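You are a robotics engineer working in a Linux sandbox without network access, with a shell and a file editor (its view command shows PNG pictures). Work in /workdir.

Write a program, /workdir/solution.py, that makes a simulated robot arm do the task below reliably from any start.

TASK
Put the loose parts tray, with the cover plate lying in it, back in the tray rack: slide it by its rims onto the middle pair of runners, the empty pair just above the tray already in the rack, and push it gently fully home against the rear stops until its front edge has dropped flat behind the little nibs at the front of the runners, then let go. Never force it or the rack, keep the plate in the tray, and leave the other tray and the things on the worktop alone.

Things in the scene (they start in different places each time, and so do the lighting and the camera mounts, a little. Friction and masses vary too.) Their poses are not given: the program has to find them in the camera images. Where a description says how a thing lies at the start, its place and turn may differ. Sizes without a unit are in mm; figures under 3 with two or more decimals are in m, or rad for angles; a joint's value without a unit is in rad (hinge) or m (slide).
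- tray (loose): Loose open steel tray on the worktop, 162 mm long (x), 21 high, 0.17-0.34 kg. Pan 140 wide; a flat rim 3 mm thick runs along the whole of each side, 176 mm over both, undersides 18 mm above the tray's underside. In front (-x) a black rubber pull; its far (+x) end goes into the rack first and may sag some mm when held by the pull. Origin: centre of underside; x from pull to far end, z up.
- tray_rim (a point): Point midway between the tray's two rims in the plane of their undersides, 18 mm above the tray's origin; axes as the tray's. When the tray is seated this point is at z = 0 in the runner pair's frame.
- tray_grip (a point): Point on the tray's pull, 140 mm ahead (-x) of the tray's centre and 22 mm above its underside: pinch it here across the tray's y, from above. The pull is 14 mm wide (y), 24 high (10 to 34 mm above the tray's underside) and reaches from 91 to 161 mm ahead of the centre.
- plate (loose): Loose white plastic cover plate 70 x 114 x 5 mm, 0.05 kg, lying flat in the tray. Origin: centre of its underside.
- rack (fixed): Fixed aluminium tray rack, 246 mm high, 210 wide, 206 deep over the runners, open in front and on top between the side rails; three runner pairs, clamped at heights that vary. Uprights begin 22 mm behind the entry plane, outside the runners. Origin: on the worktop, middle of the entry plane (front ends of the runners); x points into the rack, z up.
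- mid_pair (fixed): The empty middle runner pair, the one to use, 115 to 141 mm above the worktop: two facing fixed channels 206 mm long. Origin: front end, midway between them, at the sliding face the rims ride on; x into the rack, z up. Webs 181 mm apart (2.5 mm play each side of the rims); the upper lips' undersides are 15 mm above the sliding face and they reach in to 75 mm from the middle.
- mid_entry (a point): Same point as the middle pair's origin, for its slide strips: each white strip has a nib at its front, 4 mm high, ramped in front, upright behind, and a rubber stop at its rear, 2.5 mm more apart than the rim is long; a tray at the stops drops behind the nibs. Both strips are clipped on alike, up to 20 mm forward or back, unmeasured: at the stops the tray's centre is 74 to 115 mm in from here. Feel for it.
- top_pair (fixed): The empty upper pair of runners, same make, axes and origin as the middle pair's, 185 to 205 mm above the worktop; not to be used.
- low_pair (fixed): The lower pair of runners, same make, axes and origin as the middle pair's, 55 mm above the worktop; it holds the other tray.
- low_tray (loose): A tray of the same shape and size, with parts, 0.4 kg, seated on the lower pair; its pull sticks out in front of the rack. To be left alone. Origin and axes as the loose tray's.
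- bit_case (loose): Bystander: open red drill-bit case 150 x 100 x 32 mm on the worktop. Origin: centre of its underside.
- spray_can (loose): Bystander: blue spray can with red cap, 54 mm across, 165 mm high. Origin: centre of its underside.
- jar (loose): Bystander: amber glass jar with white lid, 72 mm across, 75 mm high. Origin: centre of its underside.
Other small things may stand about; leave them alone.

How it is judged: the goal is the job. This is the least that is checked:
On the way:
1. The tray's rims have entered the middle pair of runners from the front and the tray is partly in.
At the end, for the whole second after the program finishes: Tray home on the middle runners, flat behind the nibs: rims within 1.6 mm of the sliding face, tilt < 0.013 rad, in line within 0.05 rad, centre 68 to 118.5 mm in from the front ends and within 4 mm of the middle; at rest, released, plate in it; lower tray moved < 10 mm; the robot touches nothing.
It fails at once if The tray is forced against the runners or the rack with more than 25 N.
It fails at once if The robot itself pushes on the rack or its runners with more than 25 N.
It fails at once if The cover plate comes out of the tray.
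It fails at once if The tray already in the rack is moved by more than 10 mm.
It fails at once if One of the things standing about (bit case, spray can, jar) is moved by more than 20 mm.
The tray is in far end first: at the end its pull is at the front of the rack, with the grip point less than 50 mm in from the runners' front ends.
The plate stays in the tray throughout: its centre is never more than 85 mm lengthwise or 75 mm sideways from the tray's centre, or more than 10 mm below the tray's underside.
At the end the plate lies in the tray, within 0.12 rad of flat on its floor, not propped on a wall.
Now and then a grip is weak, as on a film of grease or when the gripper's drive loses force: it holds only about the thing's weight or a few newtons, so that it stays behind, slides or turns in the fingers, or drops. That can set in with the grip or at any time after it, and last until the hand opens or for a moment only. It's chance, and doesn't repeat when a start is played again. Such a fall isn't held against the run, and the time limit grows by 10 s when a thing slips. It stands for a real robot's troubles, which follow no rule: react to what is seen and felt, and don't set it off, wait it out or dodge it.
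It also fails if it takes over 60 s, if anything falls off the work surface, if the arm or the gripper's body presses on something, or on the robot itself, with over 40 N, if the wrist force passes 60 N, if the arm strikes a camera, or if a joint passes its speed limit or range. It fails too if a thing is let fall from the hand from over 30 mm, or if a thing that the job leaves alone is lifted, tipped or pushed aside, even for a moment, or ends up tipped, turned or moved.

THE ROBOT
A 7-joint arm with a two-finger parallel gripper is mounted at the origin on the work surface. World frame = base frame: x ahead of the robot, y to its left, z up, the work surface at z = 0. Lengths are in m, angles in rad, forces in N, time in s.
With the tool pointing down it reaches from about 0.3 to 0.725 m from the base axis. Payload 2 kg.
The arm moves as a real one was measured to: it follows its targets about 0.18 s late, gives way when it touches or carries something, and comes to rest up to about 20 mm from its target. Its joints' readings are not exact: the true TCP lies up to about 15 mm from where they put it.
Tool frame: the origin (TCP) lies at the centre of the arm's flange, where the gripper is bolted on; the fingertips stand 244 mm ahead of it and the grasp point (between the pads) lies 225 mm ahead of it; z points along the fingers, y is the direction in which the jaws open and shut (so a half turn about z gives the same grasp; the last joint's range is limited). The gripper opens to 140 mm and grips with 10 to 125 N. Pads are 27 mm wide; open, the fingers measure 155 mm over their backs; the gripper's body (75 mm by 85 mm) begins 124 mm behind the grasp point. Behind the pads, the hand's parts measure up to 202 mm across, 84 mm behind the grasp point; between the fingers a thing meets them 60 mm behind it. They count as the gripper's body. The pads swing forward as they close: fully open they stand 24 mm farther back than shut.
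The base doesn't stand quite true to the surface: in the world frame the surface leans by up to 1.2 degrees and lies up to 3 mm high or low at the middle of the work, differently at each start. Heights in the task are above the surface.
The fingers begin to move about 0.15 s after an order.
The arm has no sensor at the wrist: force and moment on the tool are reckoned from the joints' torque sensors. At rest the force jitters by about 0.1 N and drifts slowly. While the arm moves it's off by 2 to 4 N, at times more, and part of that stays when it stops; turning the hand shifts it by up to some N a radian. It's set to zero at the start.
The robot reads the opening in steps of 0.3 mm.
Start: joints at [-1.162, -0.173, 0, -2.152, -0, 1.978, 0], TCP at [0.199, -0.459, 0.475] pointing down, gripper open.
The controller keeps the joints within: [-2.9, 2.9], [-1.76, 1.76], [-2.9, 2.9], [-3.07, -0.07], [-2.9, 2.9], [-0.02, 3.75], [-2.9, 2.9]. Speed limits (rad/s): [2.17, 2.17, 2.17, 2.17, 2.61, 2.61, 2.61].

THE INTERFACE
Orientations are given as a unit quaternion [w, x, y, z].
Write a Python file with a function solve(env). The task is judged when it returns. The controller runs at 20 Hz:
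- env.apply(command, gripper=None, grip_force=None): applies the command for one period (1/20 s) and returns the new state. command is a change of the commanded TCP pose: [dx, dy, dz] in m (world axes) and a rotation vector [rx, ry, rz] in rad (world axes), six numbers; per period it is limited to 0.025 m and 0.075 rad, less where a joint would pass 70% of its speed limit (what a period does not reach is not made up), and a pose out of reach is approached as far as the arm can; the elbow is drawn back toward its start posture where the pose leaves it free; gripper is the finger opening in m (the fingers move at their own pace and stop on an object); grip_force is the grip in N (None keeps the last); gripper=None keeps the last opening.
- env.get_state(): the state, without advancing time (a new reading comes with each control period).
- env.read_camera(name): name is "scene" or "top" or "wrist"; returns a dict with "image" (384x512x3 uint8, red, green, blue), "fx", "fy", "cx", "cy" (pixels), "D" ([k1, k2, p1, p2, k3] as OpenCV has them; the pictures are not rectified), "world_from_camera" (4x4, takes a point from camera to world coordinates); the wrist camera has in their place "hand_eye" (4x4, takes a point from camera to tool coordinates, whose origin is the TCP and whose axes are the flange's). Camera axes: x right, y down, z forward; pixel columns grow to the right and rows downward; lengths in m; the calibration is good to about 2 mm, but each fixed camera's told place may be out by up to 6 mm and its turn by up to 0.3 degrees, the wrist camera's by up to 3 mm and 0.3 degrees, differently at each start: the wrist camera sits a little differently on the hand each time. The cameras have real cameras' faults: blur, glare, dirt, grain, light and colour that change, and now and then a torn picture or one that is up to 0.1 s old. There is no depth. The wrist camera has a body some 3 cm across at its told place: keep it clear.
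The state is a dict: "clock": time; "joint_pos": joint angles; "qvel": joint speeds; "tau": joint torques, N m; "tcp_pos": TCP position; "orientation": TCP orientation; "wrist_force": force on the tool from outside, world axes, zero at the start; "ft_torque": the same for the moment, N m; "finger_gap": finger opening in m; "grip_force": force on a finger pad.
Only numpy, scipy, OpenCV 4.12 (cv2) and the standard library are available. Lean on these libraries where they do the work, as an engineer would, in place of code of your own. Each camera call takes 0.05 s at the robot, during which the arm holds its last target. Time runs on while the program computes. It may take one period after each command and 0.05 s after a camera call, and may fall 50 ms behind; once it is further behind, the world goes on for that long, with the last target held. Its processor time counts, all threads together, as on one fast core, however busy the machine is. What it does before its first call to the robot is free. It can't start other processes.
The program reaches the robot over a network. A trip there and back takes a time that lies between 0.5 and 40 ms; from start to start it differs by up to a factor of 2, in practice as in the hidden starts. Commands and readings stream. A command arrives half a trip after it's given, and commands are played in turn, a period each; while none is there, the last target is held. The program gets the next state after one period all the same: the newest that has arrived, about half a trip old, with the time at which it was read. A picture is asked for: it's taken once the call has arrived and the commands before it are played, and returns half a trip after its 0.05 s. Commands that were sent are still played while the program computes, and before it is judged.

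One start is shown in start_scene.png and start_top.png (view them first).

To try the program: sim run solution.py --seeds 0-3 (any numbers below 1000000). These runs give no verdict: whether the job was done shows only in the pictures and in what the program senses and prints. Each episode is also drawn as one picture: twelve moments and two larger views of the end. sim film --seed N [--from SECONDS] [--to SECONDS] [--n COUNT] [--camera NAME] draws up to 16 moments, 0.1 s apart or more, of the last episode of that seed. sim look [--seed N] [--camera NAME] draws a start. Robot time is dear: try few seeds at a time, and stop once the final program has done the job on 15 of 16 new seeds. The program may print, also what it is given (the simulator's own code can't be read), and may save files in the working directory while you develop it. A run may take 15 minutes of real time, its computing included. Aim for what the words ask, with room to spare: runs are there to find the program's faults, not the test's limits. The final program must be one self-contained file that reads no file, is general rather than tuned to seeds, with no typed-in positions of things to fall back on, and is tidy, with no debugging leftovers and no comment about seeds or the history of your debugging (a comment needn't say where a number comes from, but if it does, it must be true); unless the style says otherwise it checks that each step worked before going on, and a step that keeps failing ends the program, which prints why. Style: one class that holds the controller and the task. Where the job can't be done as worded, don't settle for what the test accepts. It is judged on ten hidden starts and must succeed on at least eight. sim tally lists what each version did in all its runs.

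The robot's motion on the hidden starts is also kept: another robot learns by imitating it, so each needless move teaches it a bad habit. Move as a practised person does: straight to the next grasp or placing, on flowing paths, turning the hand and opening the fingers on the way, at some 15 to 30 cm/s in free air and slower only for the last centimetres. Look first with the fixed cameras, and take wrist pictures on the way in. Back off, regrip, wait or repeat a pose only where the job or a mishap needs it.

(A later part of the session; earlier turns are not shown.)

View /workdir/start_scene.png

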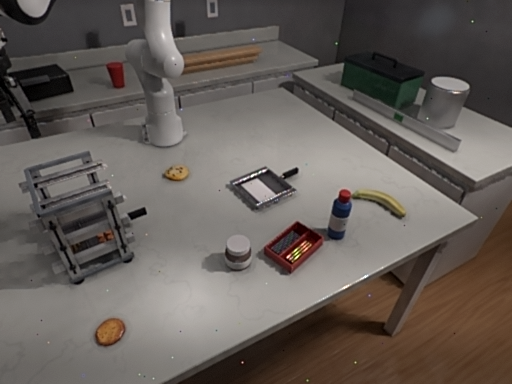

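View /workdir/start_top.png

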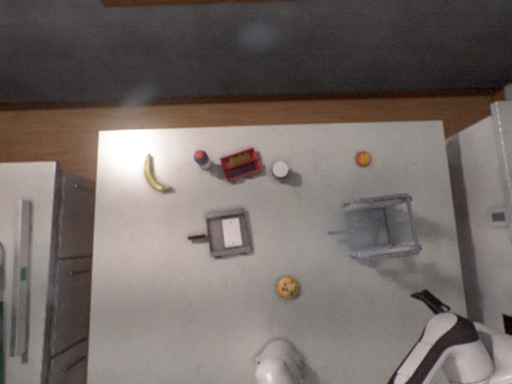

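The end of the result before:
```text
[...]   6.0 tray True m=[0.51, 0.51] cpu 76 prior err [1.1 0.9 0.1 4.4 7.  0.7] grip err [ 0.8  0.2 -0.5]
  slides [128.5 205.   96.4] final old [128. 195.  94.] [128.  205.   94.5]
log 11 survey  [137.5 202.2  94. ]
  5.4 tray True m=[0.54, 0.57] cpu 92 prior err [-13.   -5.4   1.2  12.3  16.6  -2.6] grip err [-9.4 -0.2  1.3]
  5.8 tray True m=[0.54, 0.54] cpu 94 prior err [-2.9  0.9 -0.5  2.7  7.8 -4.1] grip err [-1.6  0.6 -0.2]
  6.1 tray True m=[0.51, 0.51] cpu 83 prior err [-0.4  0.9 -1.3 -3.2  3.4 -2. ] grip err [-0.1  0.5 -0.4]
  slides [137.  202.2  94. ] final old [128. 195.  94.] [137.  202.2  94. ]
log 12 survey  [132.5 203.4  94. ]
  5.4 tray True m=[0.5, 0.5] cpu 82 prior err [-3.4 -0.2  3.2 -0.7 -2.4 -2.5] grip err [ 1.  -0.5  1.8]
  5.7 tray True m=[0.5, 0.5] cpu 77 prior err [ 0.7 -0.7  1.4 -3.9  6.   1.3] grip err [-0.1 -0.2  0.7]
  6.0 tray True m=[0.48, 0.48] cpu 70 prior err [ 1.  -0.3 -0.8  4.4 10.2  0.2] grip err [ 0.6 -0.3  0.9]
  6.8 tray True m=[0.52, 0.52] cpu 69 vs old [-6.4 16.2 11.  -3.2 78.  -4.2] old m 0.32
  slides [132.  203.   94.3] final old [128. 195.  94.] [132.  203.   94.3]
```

```bash
cd /workdir && cat > /tmp/g.py <<'E'
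import sys; sys.path[:0]=['dev','.']
from show import *
for n in (1,2,3,5,6,7,8,9,10,11,12):
    L=load(n)['log']; F=np.array([l['state']['wrist_force'] for l in L]); ph=np.array([l['phase'] for l in L]); g=np.array([l['state']['grip_force'] for l in L])
    dev=np.array([np.linalg.norm(F[i-1:i+1].mean(0)-np.median(F[max(0,i-23):i-5],axis=0)) if i>12 else 0 for i in range(len(L))])
    k=np.flatnonzero(ph!='reach_for_pull')[0]; c=np.flatnonzero(ph=='carry'); h=np.isin(ph,['carry','enter','slide_home'])
    tr=np.array([l['trim'] for l in L])
    print(n,'reach max %.1f last16 %.1f carry %.1f'%(dev[:k].max(),dev[k-16:k].max(),dev[c].max() if len(c) else 0),'trim change last 16',np.abs(tr[k-16:k]-tr[k-16]).max(0)*1e3,'grip',np.percentile(g[h],[0,5,50]) if h.any() else '', g[c[0]-4:c[0]+4] if len(c) else '')
E
python3 /tmp/g.py
```

```text
1 reach max 4.7 last16 2.6 carry 5.5 trim change last 16 [8.8 6.5 7.7 8.6 7.5 4.4] grip [108.5 108.5 108.5] [ 12.2 109.4 108.6 108.9 108.9 108.8 108.8 108.6]
2 reach max 2.7 last16 2.5 carry 5.1 trim change last 16 [ 3.7 11.4  9.7  3.5  9.3  5.9] grip [108.8 108.9 109.1] [  1.2 108.9 108.9 108.9 108.9 108.9 108.9 108.9]
3 reach max 2.4 last16 1.9 carry 5.1 trim change last 16 [3.8 1.6 5.3 2.4 8.4 6.5] grip [109.1 109.1 111. ] [  1.3 109.2 109.3 109.3 109.3 109.3 109.3 109.2]
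5 reach max 3.1 last16 2.3 carry 7.0 trim change last 16 [ 0.6  3.3  3.8  3.1  5.  13.4] grip [108.6 108.6 108.6] [  0.  108.9 109.  108.9 108.9 108.9 108.8 108.7]
6 reach max 33.6 last16 5.2 carry 6.5 trim change last 16 [ 4.7  5.8  0.  19.2 17.6  4.1] grip [109.6 109.6 109.7] [  1.1 109.9 109.9 110.3 110.1 110.1 109.8 109.8]
7 reach max 3.6 last16 2.2 carry 4.7 trim change last 16 [ 1.9  4.8  4.4 10.4 11.5 11.7] grip [108.2 108.2 108.2] [ 18.4 108.4 108.5 108.3 108.3 108.3 108.3 108.2]
8 reach max 3.0 last16 2.2 carry 5.7 trim change last 16 [10.4  5.9  5.4  3.1  2.8  6.6] grip [109.1 109.1 109.2] [  4.4 109.4 109.4 109.9 110.1 110.  109.3 109.3]
9 reach max 4.3 last16 2.1 carry 4.8 trim change last 16 [ 4.5  2.9  6.3  1.4  3.8 10.9] grip [56.6 56.6 56.7] [  0.2 111.2 111.2 111.2 111.3 111.3 111.3 111.3]
10 reach max 2.6 last16 1.8 carry 28.1 trim change last 16 [5.7 5.5 5.2 5.5 5.8 1.1] grip [  0.   10.6 107.8] [ 14.8 110.2 108.3 108.9  36.4  24.   22.4  22.2]
11 reach max 2.9 last16 1.7 carry 5.8 trim change last 16 [ 4.4  4.5  5.5  3.2  1.9 10.3] grip [  2.1   2.2 108.7] [  0.  108.9 108.9 108.9 109.1 109.1 108.8 108.9]
12 reach max 5.0 last16 5.0 carry 0.0 trim change last 16 [3.7 5.3 4.4 5.  5.4 1.6] grip
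```

```bash
cd /workdir && cat > /tmp/g.py <<'E'
import sys; sys.path[:0]=['dev','.']
from show import *
for n in (1,2,3,5,6,7,8,9,10,11,12):
    L=load(n)['log']; F=np.array([l['state']['wrist_force'] for l in L]); ph=np.array([l['phase'] for l in L])
    k=np.flatnonzero(ph!='reach_for_pull')[0]; H=np.array([(l['target']@TOOL_HAND)[:3,3] for l in L]); left=np.linalg.norm(H[:k]-H[k-1],axis=1); j=np.flatnonzero(left>.04)[-1]
    b=np.median(F[j-7:j+1],axis=0); d=np.linalg.norm(F[j:k+16]-b,axis=1); print(n,k-j,d.round(0).astype(int).tolist(), 'abs',np.linalg.norm(F[:k],axis=1).max().round(1))
E
python3 /tmp/g.py
```

```text
1 11 [2, 2, 2, 1, 1, 2, 1, 2, 1, 2, 1, 2, 2, 2, 2, 0, 3, 8, 2, 0, 2, 2, 1, 3, 4, 5, 5] abs 10.9
2 13 [2, 1, 3, 2, 2, 2, 2, 1, 1, 1, 1, 2, 1, 1, 2, 1, 1, 2, 2, 2, 2, 2, 2, 3, 4, 5, 5, 6, 5] abs 4.9
3 11 [1, 2, 1, 1, 1, 1, 2, 2, 2, 2, 2, 2, 2, 1, 1, 1, 1, 3, 3, 3, 3, 3, 4, 4, 6, 7, 6] abs 4.8
5 11 [2, 2, 3, 1, 1, 2, 2, 2, 1, 1, 1, 1, 1, 1, 1, 3, 2, 2, 1, 0, 0, 1, 3, 3, 4, 5, 4] abs 8.1
6 40 [1, 2, 4, 1, 1, 36, 30, 25, 24, 26, 26, 27, 26, 27, 27, 27, 28, 28, 28, 29, 29, 28, 28, 29, 30, 31, 31, 32, 32, 32, 32, 32, 33, 33, 32, 32, 33, 33, 33, 32, 32, 32, 32, 26, 23, 18, 13, 8, 4, 2, 2, 1, 3, 3, 2, 2] abs 36.3
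7 10 [0, 2, 1, 2, 1, 2, 1, 1, 1, 1, 2, 2, 1, 1, 1, 2, 3, 2, 2, 2, 2, 3, 4, 4, 3, 3] abs 10.8
8 14 [1, 1, 1, 2, 2, 1, 2, 2, 1, 2, 1, 1, 1, 1, 1, 1, 2, 1, 1, 4, 3, 2, 3, 4, 4, 4, 5, 5, 4, 4] abs 7.8
9 10 [2, 1, 1, 2, 3, 1, 2, 1, 1, 2, 2, 3, 2, 2, 1, 2, 1, 2, 2, 2, 3, 2, 4, 5, 4, 4] abs 9.9
10 11 [2, 1, 1, 2, 2, 2, 2, 1, 1, 1, 2, 2, 2, 1, 1, 3, 4, 8, 1, 3, 3, 3, 1, 2, 4, 4, 2] abs 6.1
11 18 [1, 1, 1, 2, 1, 0, 1, 2, 1, 1, 1, 1, 1, 1, 1, 2, 2, 1, 1, 0, 1, 1, 1, 2, 2, 2, 2, 1, 1, 2, 3, 4, 6, 4] abs 4.4
12 17 [2, 2, 1, 2, 2, 2, 3, 1, 1, 1, 2, 3, 7, 3, 2, 1, 1, 2, 1, 1, 3, 2, 3, 1, 3, 28, 5, 11, 1, 2, 2, 2, 0] abs 7.0
```

```bash
cd /workdir && cat > /tmp/e.py <<'E'
import sys; sys.path.insert(0,'dev'); import ed; from ed import *
rep("if found.match < SURE_MATCH[name] and self.held is None:","if found.match < SURE_MATCH[name] and self.sightings[name] and self.held is None:")
between("    def guard(self):","    # ------------------------------------------------------------ seeing",'''    def knock(self):
        """How much the force on the tool has just changed."""
        forces = np.array([s["wrist_force"] for s in self.history])
        return np.linalg.norm(forces[-2:].mean(0) - np.median(forces[:-6], axis=0)) if len(forces) > 12 else 0.0

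    def guard(self, limit):
        """On a knock in free air, go back a little the way the hand came and raise a Mishap."""
        if self.knock() < limit:
            return
        for state in reversed(self.history):
            before = kinematics(state["joint_pos"])[0] @ TOOL_HAND
            if np.linalg.norm((before - self.tool @ TOOL_HAND)[:3, 3]) > 0.025:
                break
        self.comply(True)
        for _ in range(7):
            self.step(before)
        self.comply(False)
        raise Mishap("something was touched on the way")

''')
rep("""            self.guard()
            names""","""            self.guard(8)
            names""")
rep("""            self.guard()
        raise""","""            self.guard(8)
        raise""")
rep("""            self.guard()
            self.watch(0.25""","""            self.guard(12)
            self.watch(0.25""")
rep("""        if not self.due(0.1 if""","""        if self.far_end()[0] < -0.005 and max(self.history[k]["grip_force"] for k in (-1, -2)) < WEAK_GRIP:
            raise Mishap("the grip has gone weak")
        if not self.due(0.1 if""")
rep("GRIP_FORCE = 110\n","GRIP_FORCE, WEAK_GRIP = 110, 30\n")
rep("""0.5, 0.5, 0.5], end], 0.12):
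            pass
        for _ in range(4):
            self.step()
""","""0.5, 0.5, 0.5], end], 0.12):
            if self.knock() > 12:
                self.comply(True)
                end = coordinates(self.tool @ TOOL_HAND)
                break
        for _ in range(4):
            self.step(pose(*end))
""")
save()
E
python3 /tmp/e.py; sim run dev/run.py --seeds 5,9,144,179
```

```text
seed 5: ran (16.56 s, 0.27 s of it while the program computed)
  peaks (forces smoothed over 0.04 s; joint_speed as a share of its limit): {'wrist_N': 8.72, 'joint_speed': 0.27}
  printed:
    tray home: centre 91.4 mm in and -0.2 mm aside, pull -2.5 mm above its seated height
    survey@0.0 reach_for_pull@0.5 close_fingers@6.2 carry@6.7 enter@8.7 slide_home@10.5 let_down@13.3 open_fingers@13.9 check_home@14.3 end@15.2
    lean 36.0 entry -0.045 0 0.0 can [-0.461  0.223  0.   ] slides [0.132  0.203  0.0945] {'rack': 16, 'tray': 3}
    log 13 468960
seed 9: ran (16.15 s, 0.28 s of it while the program computed)
  peaks (forces smoothed over 0.04 s; joint_speed as a share of its limit): {'wrist_N': 6.97, 'joint_speed': 0.29}
  printed:
    tray home: centre 88.0 mm in and -0.4 mm aside, pull -2.4 mm above its seated height
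    survey@0.0 reach_for_pull@0.5 close_fingers@6.3 carry@6.8 enter@8.5 slide_home@10.2 let_down@12.9 open_fingers@13.5 check_home@13.9 end@14.8
    lean 36.0 entry -0.045 0 0.0 can [-0.092  0.152  0.   ] slides [0.128  0.2046 0.0943] {'rack': 16, 'tray': 2}
    log 14 486295
seed 144: ran (18.07 s, 0.19 s of it while the program computed)
  peaks (forces smoothed over 0.04 s; joint_speed as a share of its limit): {'wrist_N': 8.3, 'joint_speed': 0.26}
  printed:
    tray home: centre 106.1 mm in and -0.6 mm aside, pull -2.8 mm above its seated height
    survey@0.0 reach_for_pull@0.4 close_fingers@6.3 carry@6.8 enter@10.0 slide_home@11.3 let_down@14.8 open_fingers@15.5 check_home@15.8 end@16.7
    lean 36.0 entry -0.033 0.28 0.0 can [-0.225  0.04   0.   ] slides [0.1195 0.201  0.0943] {'rack': 15, 'tray': 3}
    log 15 494432
seed 179: ran (27.62 s, 0.79 s of it while the program computed)
  peaks (forces smoothed over 0.04 s; joint_speed as a share of its limit): {'wrist_N': 19.06, 'joint_speed': 0.41}
  printed:
    blocked at the entry, 90 mm to the side
    blocked at the entry, 79 mm to the side
    17.9 s: the tray is not home: centre 76.4 mm in and -2.2 mm aside, pull 2.9 mm above its seated height
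    20.3 s: something was touched on the way
    22.5 s: the tray slipped in the fingers
    24.5 s: the tray slipped in the fingers
    26.1 s: something was touched on the way
    stopped: too many mishaps
    survey@0.0 reach_for_pull@0.4 close_fingers@6.1 carry@6.6 enter@8.8 slide_home@14.8 let_down@16.9 open_fingers@17.5 check_home@17.9 recover@17.9 open_fingers@17.9 find_tray_again@18.0 reach_for_pull@18.1 close_fingers@19.1 carry@19.6 recover@20.3 set_down@20.3 open_fingers@20.6 find_tray_again@20.9 reach_for_pull@21.0 close_fingers@21.5 carry@22.0 recover@22.5 set_down@22.5 open_fingers@22.8 find_tray_again@23.1 reach_for_pull@23.2 close_fingers@23.7 carry@24.2 recover@24.5 set_down@24.5 open_fingers@25.2 find_tray_again@25.5 reach_for_pull@25.6 recover@26.1 open_fingers@26.1 find_tray_again@26.1 end@26.2
    lean 6.0 entry -0.033 0.28 -0.0 can [-0.239 -0.009  0.   ] slides [0.127  0.2038 0.0967] {'rack': 6, 'tray': 1}
    log 16 510580
seed 5 drawn, picture: /workdir/pics/film_30_5.png
seed 9 drawn, picture: /workdir/pics/film_30_9.png
seed 144 drawn, picture: /workdir/pics/film_30_144.png
seed 179 drawn, picture: /workdir/pics/film_30_179.png
4 run
```

View /workdir/pics/film_30_179.png

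```bash
cd /workdir && python3 dev/show.py 16 0 21
```

View /workdir/pics/o2.png

View /workdir/pics/o.png

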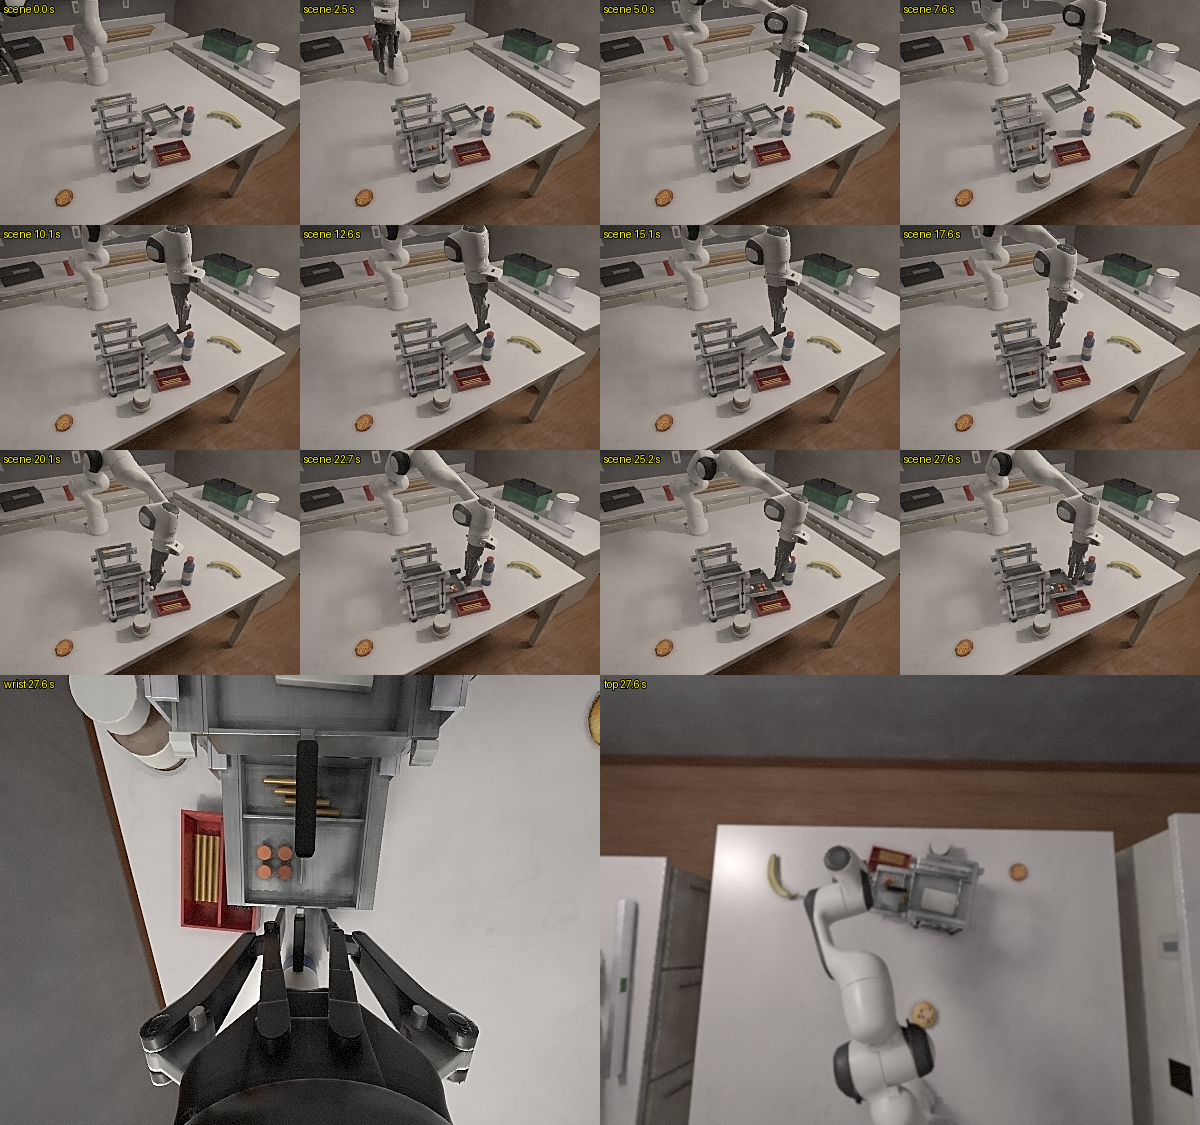

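```text
3.73 reach_for_pull rack m=0.39 s=  2.8 cpu=72 [-1.3  0.5  9.4 -0.5  2.3 25.7] [127.  204.2  96.7]
4.06 reach_for_pull rack m=0.44 s=  6.2 cpu=88 [ 7.9  0.9 -0.4  0.7 -9.8 -8.7] [127.  204.2  96.4]
4.38 reach_for_pull rack m=0.43 s=  1.9 cpu=45 [-0.7  0.2 -3.   1.5  0.9  2.4] [127.  203.8  96.7]
4.70 reach_for_pull tray m=0.46 s=  1.5 cpu=32 [  4.6  -3.    5.2  -3.4  -2.1 -20.2] 
5.02 reach_for_pull tray m=0.45 s= -1.0 cpu=28 [ 2.4  0.9  8.6 -4.  -7.2  2.8] 
5.02 reach_for_pull tray m=0.46 s=  4.3 cpu=47 [  5.7  -0.8   0.9 -12.4 -11.   -5.4] 
5.33 reach_for_pull tray m=0.49 s= -1.0 cpu=24 [-0.1  0.6 -7.7 -1.9  2.   6.3] 
5.33 reach_for_pull tray m=0.50 s=  8.0 cpu=51 [-0.   0.7 -7.8 -4.   3.4  8. ] 
5.66 reach_for_pull tray m=0.49 s= -1.0 cpu=20 [-1.5 -0.7 -7.7 -1.8 -2.   5.6] 
5.66 reach_for_pull tray m=0.50 s= 16.0 cpu=51 [-1.5 -0.6 -7.8 -4.1 -3.1  7. ] 
6.58 close_fingers  tray m=0.47 s=  1.8 cpu=32 [-1.1  0.8 -2.   1.8 -6.8 -0.3] 
6.89 carry          tray m=0.48 s=  1.6 cpu= 4 [-0.3  0.1 -1.1 -0.   2.  -0.5] 
7.22 carry          tray m=0.48 s=  0.3 cpu= 8 [-0.1  0.1 -0.4  0.9  0.5 -0.1] 
7.53 carry          tray m=0.53 s=  0.3 cpu= 8 [-0.   0.1 -0.3  0.7  1.3 -0.4] 
7.85 carry          tray m=0.56 s=  0.2 cpu= 4 [-0.1  0.1 -0.2  0.5  0.3  0.1] 
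8.18 carry          tray m=0.50 s=  0.2 cpu= 8 [ 0.   0.1 -0.2  0.5  0.1 -0. ] 
8.49 carry          tray m=0.48 s=  0.2 cpu= 4 [ 0.   0.1 -0.2  0.1  0.5 -0.1] 
8.49 carry          rack m=0.00 s= -1.0 cpu= 0 [ 0.  0. -0. -0.  0.  0.] [127.  203.8  96.7]
8.82 carry          tray m=0.47 s=  0.1 cpu= 4 [ 0.1  0.  -0.1 -0.4 -0.1 -0.2] 
8.82 carry          rack m=0.00 s= -1.0 cpu= 4 [ 0.  0. -0. -0.  0.  0.] [127.  203.8  96.7]
9.08 enter          tray m=0.49 s=  0.2 cpu= 8 [ 0.1 -0.  -0.1 -0.7 -0.2 -0.4] 
9.08 enter          rack m=0.00 s= -1.0 cpu= 4 [ 0.  0. -0. -0.  0.  0.] [127.  203.8  96.7]
9.35 enter          tray m=0.50 s=  0.2 cpu= 4 [ 0.2 -0.  -0.  -0.6 -0.4 -0.4] 
9.35 enter          rack m=0.00 s= -1.0 cpu= 0 [ 0.  0. -0. -0.  0.  0.] [127.  203.8  96.7]
9.62 enter          tray m=0.50 s=  0.1 cpu= 4 [ 0.1 -0.   0.  -0.4 -0.4 -0.3] 
9.62 enter          rack m=0.00 s= -1.0 cpu= 4 [ 0.  0. -0. -0.  0.  0.] [127.  203.8  96.7]
9.89 enter          tray m=0.50 s=  0.1 cpu= 8 [ 0.1  0.  -0.  -0.3 -0.2 -0.3] 
9.89 enter          rack m=0.00 s= -1.0 cpu= 4 [ 0.  0. -0. -0.  0.  0.] [127.  203.8  96.7]
10.16 enter          tray m=0.49 s=  0.1 cpu= 8 [ 0.1  0.   0.  -0.3 -0.6 -0.3] 
10.16 enter          rack m=0.00 s= -1.0 cpu= 4 [ 0.  0. -0. -0.  0.  0.] [127.  203.8  96.7]
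11.03 enter          tray m=0.48 s=  0.0 cpu= 4 [-0.   0.  -0.1 -0.3  0.2 -0.1] 
11.03 enter          rack m=0.00 s= -1.0 cpu= 4 [ 0.  0. -0. -0.  0.  0.] [127.  203.8  96.7]
11.25 enter          tray m=0.49 s=  0.0 cpu= 4 [ 0.   0.   0.  -0.1 -0.3 -0.2] 
11.25 enter          rack m=0.00 s= -1.0 cpu= 4 [ 0.  0. -0. -0.  0.  0.] [127.  203.8  96.7]
11.52 enter          tray m=0.50 s=  0.0 cpu= 8 [ 0.   0.   0.  -0.1 -0.2 -0.1] 
11.52 enter          rack m=0.00 s= -1.0 cpu= 6 [ 0.  0. -0. -0.  0.  0.] [127.  203.8  96.7]
11.79 enter          tray m=0.50 s=  0.0 cpu= 4 [ 0.   0.  -0.  -0.1  0.1 -0.1] 
11.79 enter          rack m=0.00 s= -1.0 cpu= 0 [ 0.  0. -0. -0.  0.  0.] [127.  203.8  96.7]
12.06 enter          tray m=0.48 s=  0.4 cpu= 7 [-0.1  0.1 -0.2 -0.2  0.6  0.4] 
12.06 enter          rack m=0.00 s= -1.0 cpu= 4 [ 0.  0. -0. -0.  0.  0.] [127.  203.8  96.7]
12.93 enter          tray m=0.47 s=  0.6 cpu= 4 [ 0.   0.2 -0.2 -0.   1.5  0.6] 
12.93 enter          rack m=0.00 s= -1.0 cpu= 4 [ 0.  0. -0. -0.  0.  0.] [127.  203.8  96.7]
13.15 enter          tray m=0.49 s=  0.2 cpu= 4 [-0.  -0.1  0.1 -0.4 -0.2 -0.3] 
13.15 enter          rack m=0.00 s= -1.0 cpu= 4 [ 0.  0. -0. -0.  0.  0.] [127.  203.8  96.7]
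13.42 enter          tray m=0.49 s=  0.1 cpu= 4 [-0.  -0.   0.1 -0.1 -0.4 -0.2] 
13.42 enter          rack m=0.00 s= -1.0 cpu= 4 [ 0.  0. -0. -0.  0.  0.] [127.  203.8  96.7]
13.69 enter          tray m=0.49 s=  0.0 cpu= 8 [-0.  -0.   0.  -0.2 -0.  -0.2] 
13.69 enter          rack m=0.00 s= -1.0 cpu= 4 [ 0.  0. -0. -0.  0.  0.] [127.  203.8  96.7]
13.96 enter          tray m=0.49 s=  0.0 cpu= 8 [-0.  -0.   0.  -0.2  0.2 -0.2] 
13.96 enter          rack m=0.00 s= -1.0 cpu= 4 [ 0.  0. -0. -0.  0.  0.] [127.  203.8  96.7]
14.22 enter          tray m=0.50 s=  0.0 cpu= 4 [ 0.  -0.   0.  -0.2  0.1 -0.1] 
14.22 enter          rack m=0.00 s= -1.0 cpu= 4 [ 0.  0. -0. -0.  0.  0.] [127.  203.8  96.7]
14.50 enter          tray m=0.50 s=  0.3 cpu= 4 [-0.   0.1 -0.2 -0.2  0.8  0.4] 
14.50 enter          rack m=0.00 s= -1.0 cpu= 4 [ 0.  0. -0. -0.  0.  0.] [127.  203.8  96.7]
14.77 enter          tray m=0.49 s=  0.3 cpu= 4 [-0.2 -0.  -0.3 -0.1  1.5  0. ] 
14.77 enter          rack m=0.00 s= -1.0 cpu= 4 [ 0.  0. -0. -0.  0.  0.] [127.  203.8  96.7]
15.13 slide_home     tray m=0.45 s=  0.8 cpu= 4 [ 0.   0.  -0.6  0.1  2.4 -0.1] 
15.13 slide_home     rack m=0.00 s= -1.0 cpu= 4 [ 0.  0. -0. -0.  0.  0.] [127.  203.8  96.7]
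15.51 slide_home     tray m=0.41 s= -1.0 cpu= 8 [-0.3 -0.1 -0.   0.   0.7 -0.1] 
15.51 slide_home     tray m=0.42 s=  0.3 cpu=32 [-0.9 -0.1 -0.3 -0.1  7.5  1.3] 
15.51 slide_home     rack m=0.33 s=  7.7 cpu=24 [ 0.  -2.7 -3.5  0.1 -1.1 -0.4] [127.  203.8  96.7]
15.88 slide_home     tray m=0.40 s=  0.9 cpu= 8 [-0.2 -0.2  0.4 -0.4 -0.4  0.1] 
15.88 slide_home     rack m=0.39 s=  2.9 cpu=28 [ 2.5 -0.8 -1.2 -2.8 -7.1 -3.7] [127.  203.8  96.7]
16.24 slide_home     tray m=0.39 s=  1.1 cpu= 8 [-0.  -0.1  0.5 -0.4 -1.6  0.1] 
16.62 slide_home     tray m=0.40 s=  0.7 cpu= 5 [ 0.1 -0.1  0.4 -0.4 -1.  -0. ] 
17.93 check_home     tray m=0.41 s= -1.0 cpu= 4 [-0.4  0.6 -0.2 -0.1  0.  -0.3] 
17.93 check_home     tray m=0.42 s= -1.0 cpu=32 [-0.5  0.5 -4.1 -0.7 -3.1 -1.2] 
18.06 find_tray_again tray m=0.48 s= -1.0 cpu=62 [  0.3   0.   -4.7 -14.6 -28.3  -1. ] 
18.06 find_tray_again tray m=0.48 s= -1.0 cpu=52 [ -0.   -0.   -2.9 -14.   -9.6  -0.9] 
18.06 find_tray_again tray m=0.48 s= -1.0 cpu=48 [ -1.5   0.    3.7 -11.6  63.3  -0.2] 
18.06 find_tray_again tray m=0.35 s= -1.0 cpu=44 [-2.   1.2  4.  -8.9 41.2  3.7] 
18.06 find_tray_again tray m=0.47 s= -1.0 cpu=51 [ 18.6  -0.1  -2.3 -14.3 -22.5  -1.6] 
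18.06 find_tray_again tray m=0.43 s= -1.0 cpu=56 [16.7  1.3  1.9  1.5 17.7  5.7] 
18.06 find_tray_again tray m=0.39 s= -1.0 cpu=48 [ 16.1   0.9   1.7 -11.7 -12.    0.7] 
18.06 find_tray_again tray m=0.52 s= -1.0 cpu=28 [-4.6 -3.6  0.3  0.1  8.7 -8.5] 
18.06 find_tray_again tray m=0.17 s= -1.0 cpu=48 [  5.2  11.5   2.2   0.4  -0.7 -36.4] 
18.06 find_tray_again tray m=0.00 s= -1.0 cpu= 4 [ 0. -0. -0.  0.  0.  0.] 
18.06 find_tray_again tray m=0.29 s= -1.0 cpu=36 [11.4  5.5  2.5 -5.2  1.5 54.8] 
18.06 find_tray_again tray m=0.51 s= -1.0 cpu=32 [25.3 -3.3  0.2  0.2  9.9 -6.9] 
18.06 find_tray_again tray m=0.20 s= -1.0 cpu=39 [-10.1  -2.1   0.2   0.9   4.2   4.3] 
18.36 reach_for_pull rack m=0.34 s= -1.0 cpu=48 [  3.9  -1.3  -2.4  -6.8 -13.6   1.1] [127.  203.8  96.7]
18.36 reach_for_pull rack m=0.37 s=  5.4 cpu=89 [  5.7  -1.6  -2.9  -9.2 -21.9   0.5] [127.  203.8  96.7]
18.36 reach_for_pull tray m=0.23 s= -1.0 cpu=34 [ 0.3  6.9 16.7 13.1  2.1  8.7] 
18.36 reach_for_pull tray m=0.24 s= -1.0 cpu=48 [ 0.4  6.7 18.6  7.5 -0.6  9.2] 
18.68 reach_for_pull rack m=0.23 s= -1.0 cpu=76 [-1.6 -0.4 -2.4  0.7  3.5  0.5] [127.  203.8  96.7]
18.68 reach_for_pull rack m=0.23 s= -1.0 cpu=68 [-2.3 -0.4 -2.2  1.1  6.7  0.5] [127.  203.8  96.7]
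18.68 reach_for_pull tray m=0.25 s= -1.0 cpu=40 [-0.3  5.9 31.5 15.2 -5.2  7. ] 
18.68 reach_for_pull tray m=0.26 s= -1.0 cpu=56 [-0.4  6.  31.6 14.5 -7.6  8. ] 
19.00 reach_for_pull rack m=0.17 s= -1.0 cpu=32 [-2.6 -0.2 -2.   2.2 -1.6 -0.4] [127.  203.8  96.7]
19.00 reach_for_pull rack m=0.15 s= -1.0 cpu=50 [-8.  -0.5 -1.7  0.2  6.1  2.2] [127.  203.8  96.7]
19.00 reach_for_pull tray m=0.14 s= -1.0 cpu=32 [-5.  -4.   2.6 -0.1  0.6 -1.3] 
19.00 reach_for_pull tray m=0.15 s= -1.0 cpu=48 [-4.9 -4.1  4.8 -0.2 -0.8 -3. ] 
19.62 close_fingers  tray m=0.12 s= -1.0 cpu=28 [-1.6  4.1  0.2 -0.3 -0.4 12.6] 
19.93 carry          tray m=0.12 s= -1.0 cpu= 8 [ 0.1 -0.4 -0.5  0.1 -1.  13. ] 
19.93 carry          tray m=0.15 s= -1.0 cpu=32 [ -3.7  -5.2  11.3   0.2 -42.7   7.4] 
20.96 find_tray_again tray m=0.43 s= -1.0 cpu=32 [ 14.1  -1.    0.3  -1.1 -23.8  22.2] 
20.96 find_tray_again tray m=0.46 s= -1.0 cpu=32 [14.9 -3.7 -0.   0.6 -5.7  6.9] 
20.96 find_tray_again tray m=0.18 s= -1.0 cpu=40 [ 1.7 -1.8  2.2 -5.9  6.4 27.6] 
20.96 find_tray_again tray m=0.46 s= -1.0 cpu=24 [-15.1  -3.7   0.1   0.6  -6.1   6.8] 
20.96 find_tray_again tray m=0.30 s= -1.0 cpu=36 [-9.6 -3.7  0.7 -4.3  1.4  9.5] 
20.96 find_tray_again tray m=0.17 s= -1.0 cpu=28 [12.1 -2.3  0.1  1.   2.4 23.3] 
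20.96 find_tray_again tray m=0.14 s= -1.0 cpu=47 [-1.8  9.1 -1.4  5.2 13.8 27.5] 
21.98 close_fingers  tray m=0.09 s= -1.0 cpu=24 [-1.7  3.8  0.7  0.9 -1.6 18.8] 
22.29 carry          tray m=0.07 s= -1.0 cpu= 8 [ 0.2  1.8 -0.3  0.2 -0.5 10.4] 
22.29 carry          tray m=0.08 s= -1.0 cpu=46 [-3.2  8.8 -7.2  0.7 30.8  0.4] 
22.47 carry          tray m=0.09 s= -1.0 cpu= 4 [ 0.9 -0.5 -1.1  0.4 -0.1  7.4] 
22.47 carry          tray m=0.20 s= -1.0 cpu=36 [ 4.6 -2.2  2.7  3.5 -2.7  2.7] 
23.18 find_tray_again tray m=0.36 s= -1.0 cpu=54 [ 8.5  9.2 11.9  6.1 32.7  5. ] 
23.18 find_tray_again tray m=0.36 s= -1.0 cpu=48 [ 8.5  9.2 12.4  6.3 33.   4.9] 
23.18 find_tray_again tray m=0.31 s= -1.0 cpu=44 [21.4  8.9  5.3  5.  64.1  3.4] 
23.18 find_tray_again tray m=0.25 s= -1.0 cpu=48 [-15.3   8.4   9.6  -3.4  37.6   1.8] 
23.18 find_tray_again tray m=0.35 s= -1.0 cpu=44 [-11.8   9.    9.5   6.4  97.9   4.2] 
23.18 find_tray_again tray m=0.20 s= -1.0 cpu=40 [ -5.4   0.   11.3 -11.7   4.9 -72.4] 
23.18 find_tray_again tray m=0.21 s= -1.0 cpu=48 [ 2.8  8.3  0.4  4.4 26.  -1.4] 
24.18 close_fingers  tray m=0.21 s= -1.0 cpu=32 [ 0.4 -0.5 -1.1  0.9  1.5  4.4] 
24.50 carry          tray m=0.21 s= -1.0 cpu= 4 [ 0.4 -0.6  0.1 -0.5  0.9  3.8] 
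24.50 carry          tray m=0.36 s= 18.7 cpu=32 [   2.8   -0.8   23.8   -1.  -125.6    4.9] 
25.57 find_tray_again tray m=0.51 s= -1.0 cpu=56 [ -0.2  -1.9  -2.3  11.6   3.2 -22.3] 
25.57 find_tray_again tray m=0.25 s= -1.0 cpu=63 [ 1.1 14.3  2.1  4.8 -7.6 -1.5] 
25.57 find_tray_again tray m=0.49 s= -1.0 cpu=51 [  5.4  -1.6  -1.7  16.9 156.3 -21.7] 
25.57 find_tray_again tray m=0.22 s= -1.0 cpu=48 [-15.2  10.6  10.7  12.8 -45.9 -30.4] 
25.57 find_tray_again tray m=0.29 s= -1.0 cpu=44 [ -9.3  -1.9   4.4  -2.  120.6 -15.5] 
25.57 find_tray_again tray m=0.23 s= -1.0 cpu=48 [-13.7  -7.9   9.6 -17.7   3.8 -75.6] 
25.57 find_tray_again tray m=0.23 s= -1.0 cpu=48 [-2.8  0.3 -2.2 -1.4 75.7 -4.6] 
26.18 find_tray_again tray m=0.57 s= -1.0 cpu=60 [-0.5  0.  -0.5 -0.5  9.1  1.6] 
26.18 find_tray_again tray m=0.27 s= -1.0 cpu=71 [-3.8 14.9  4.4 11.7 37.7  9. ] 
26.18 find_tray_again tray m=0.52 s= -1.0 cpu=52 [  4.6   0.6  -2.4  20.  162.9   1.5] 
26.18 find_tray_again tray m=0.20 s= -1.0 cpu=44 [ -2.2 -11.1   8.3 -13.3  31.9 -68.3] 
26.18 find_tray_again tray m=0.26 s= -1.0 cpu=44 [  3.7   0.9   2.5  -3.6 106.7  11.2] 
26.18 find_tray_again tray m=0.25 s= -1.0 cpu=52 [-16.   -6.8   9.2 -20.    7.5 -55.1] 
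26.18 find_tray_again tray m=0.24 s= -1.0 cpu=44 [ 8.1  1.9 -2.3  2.2 69.  23. ]
```

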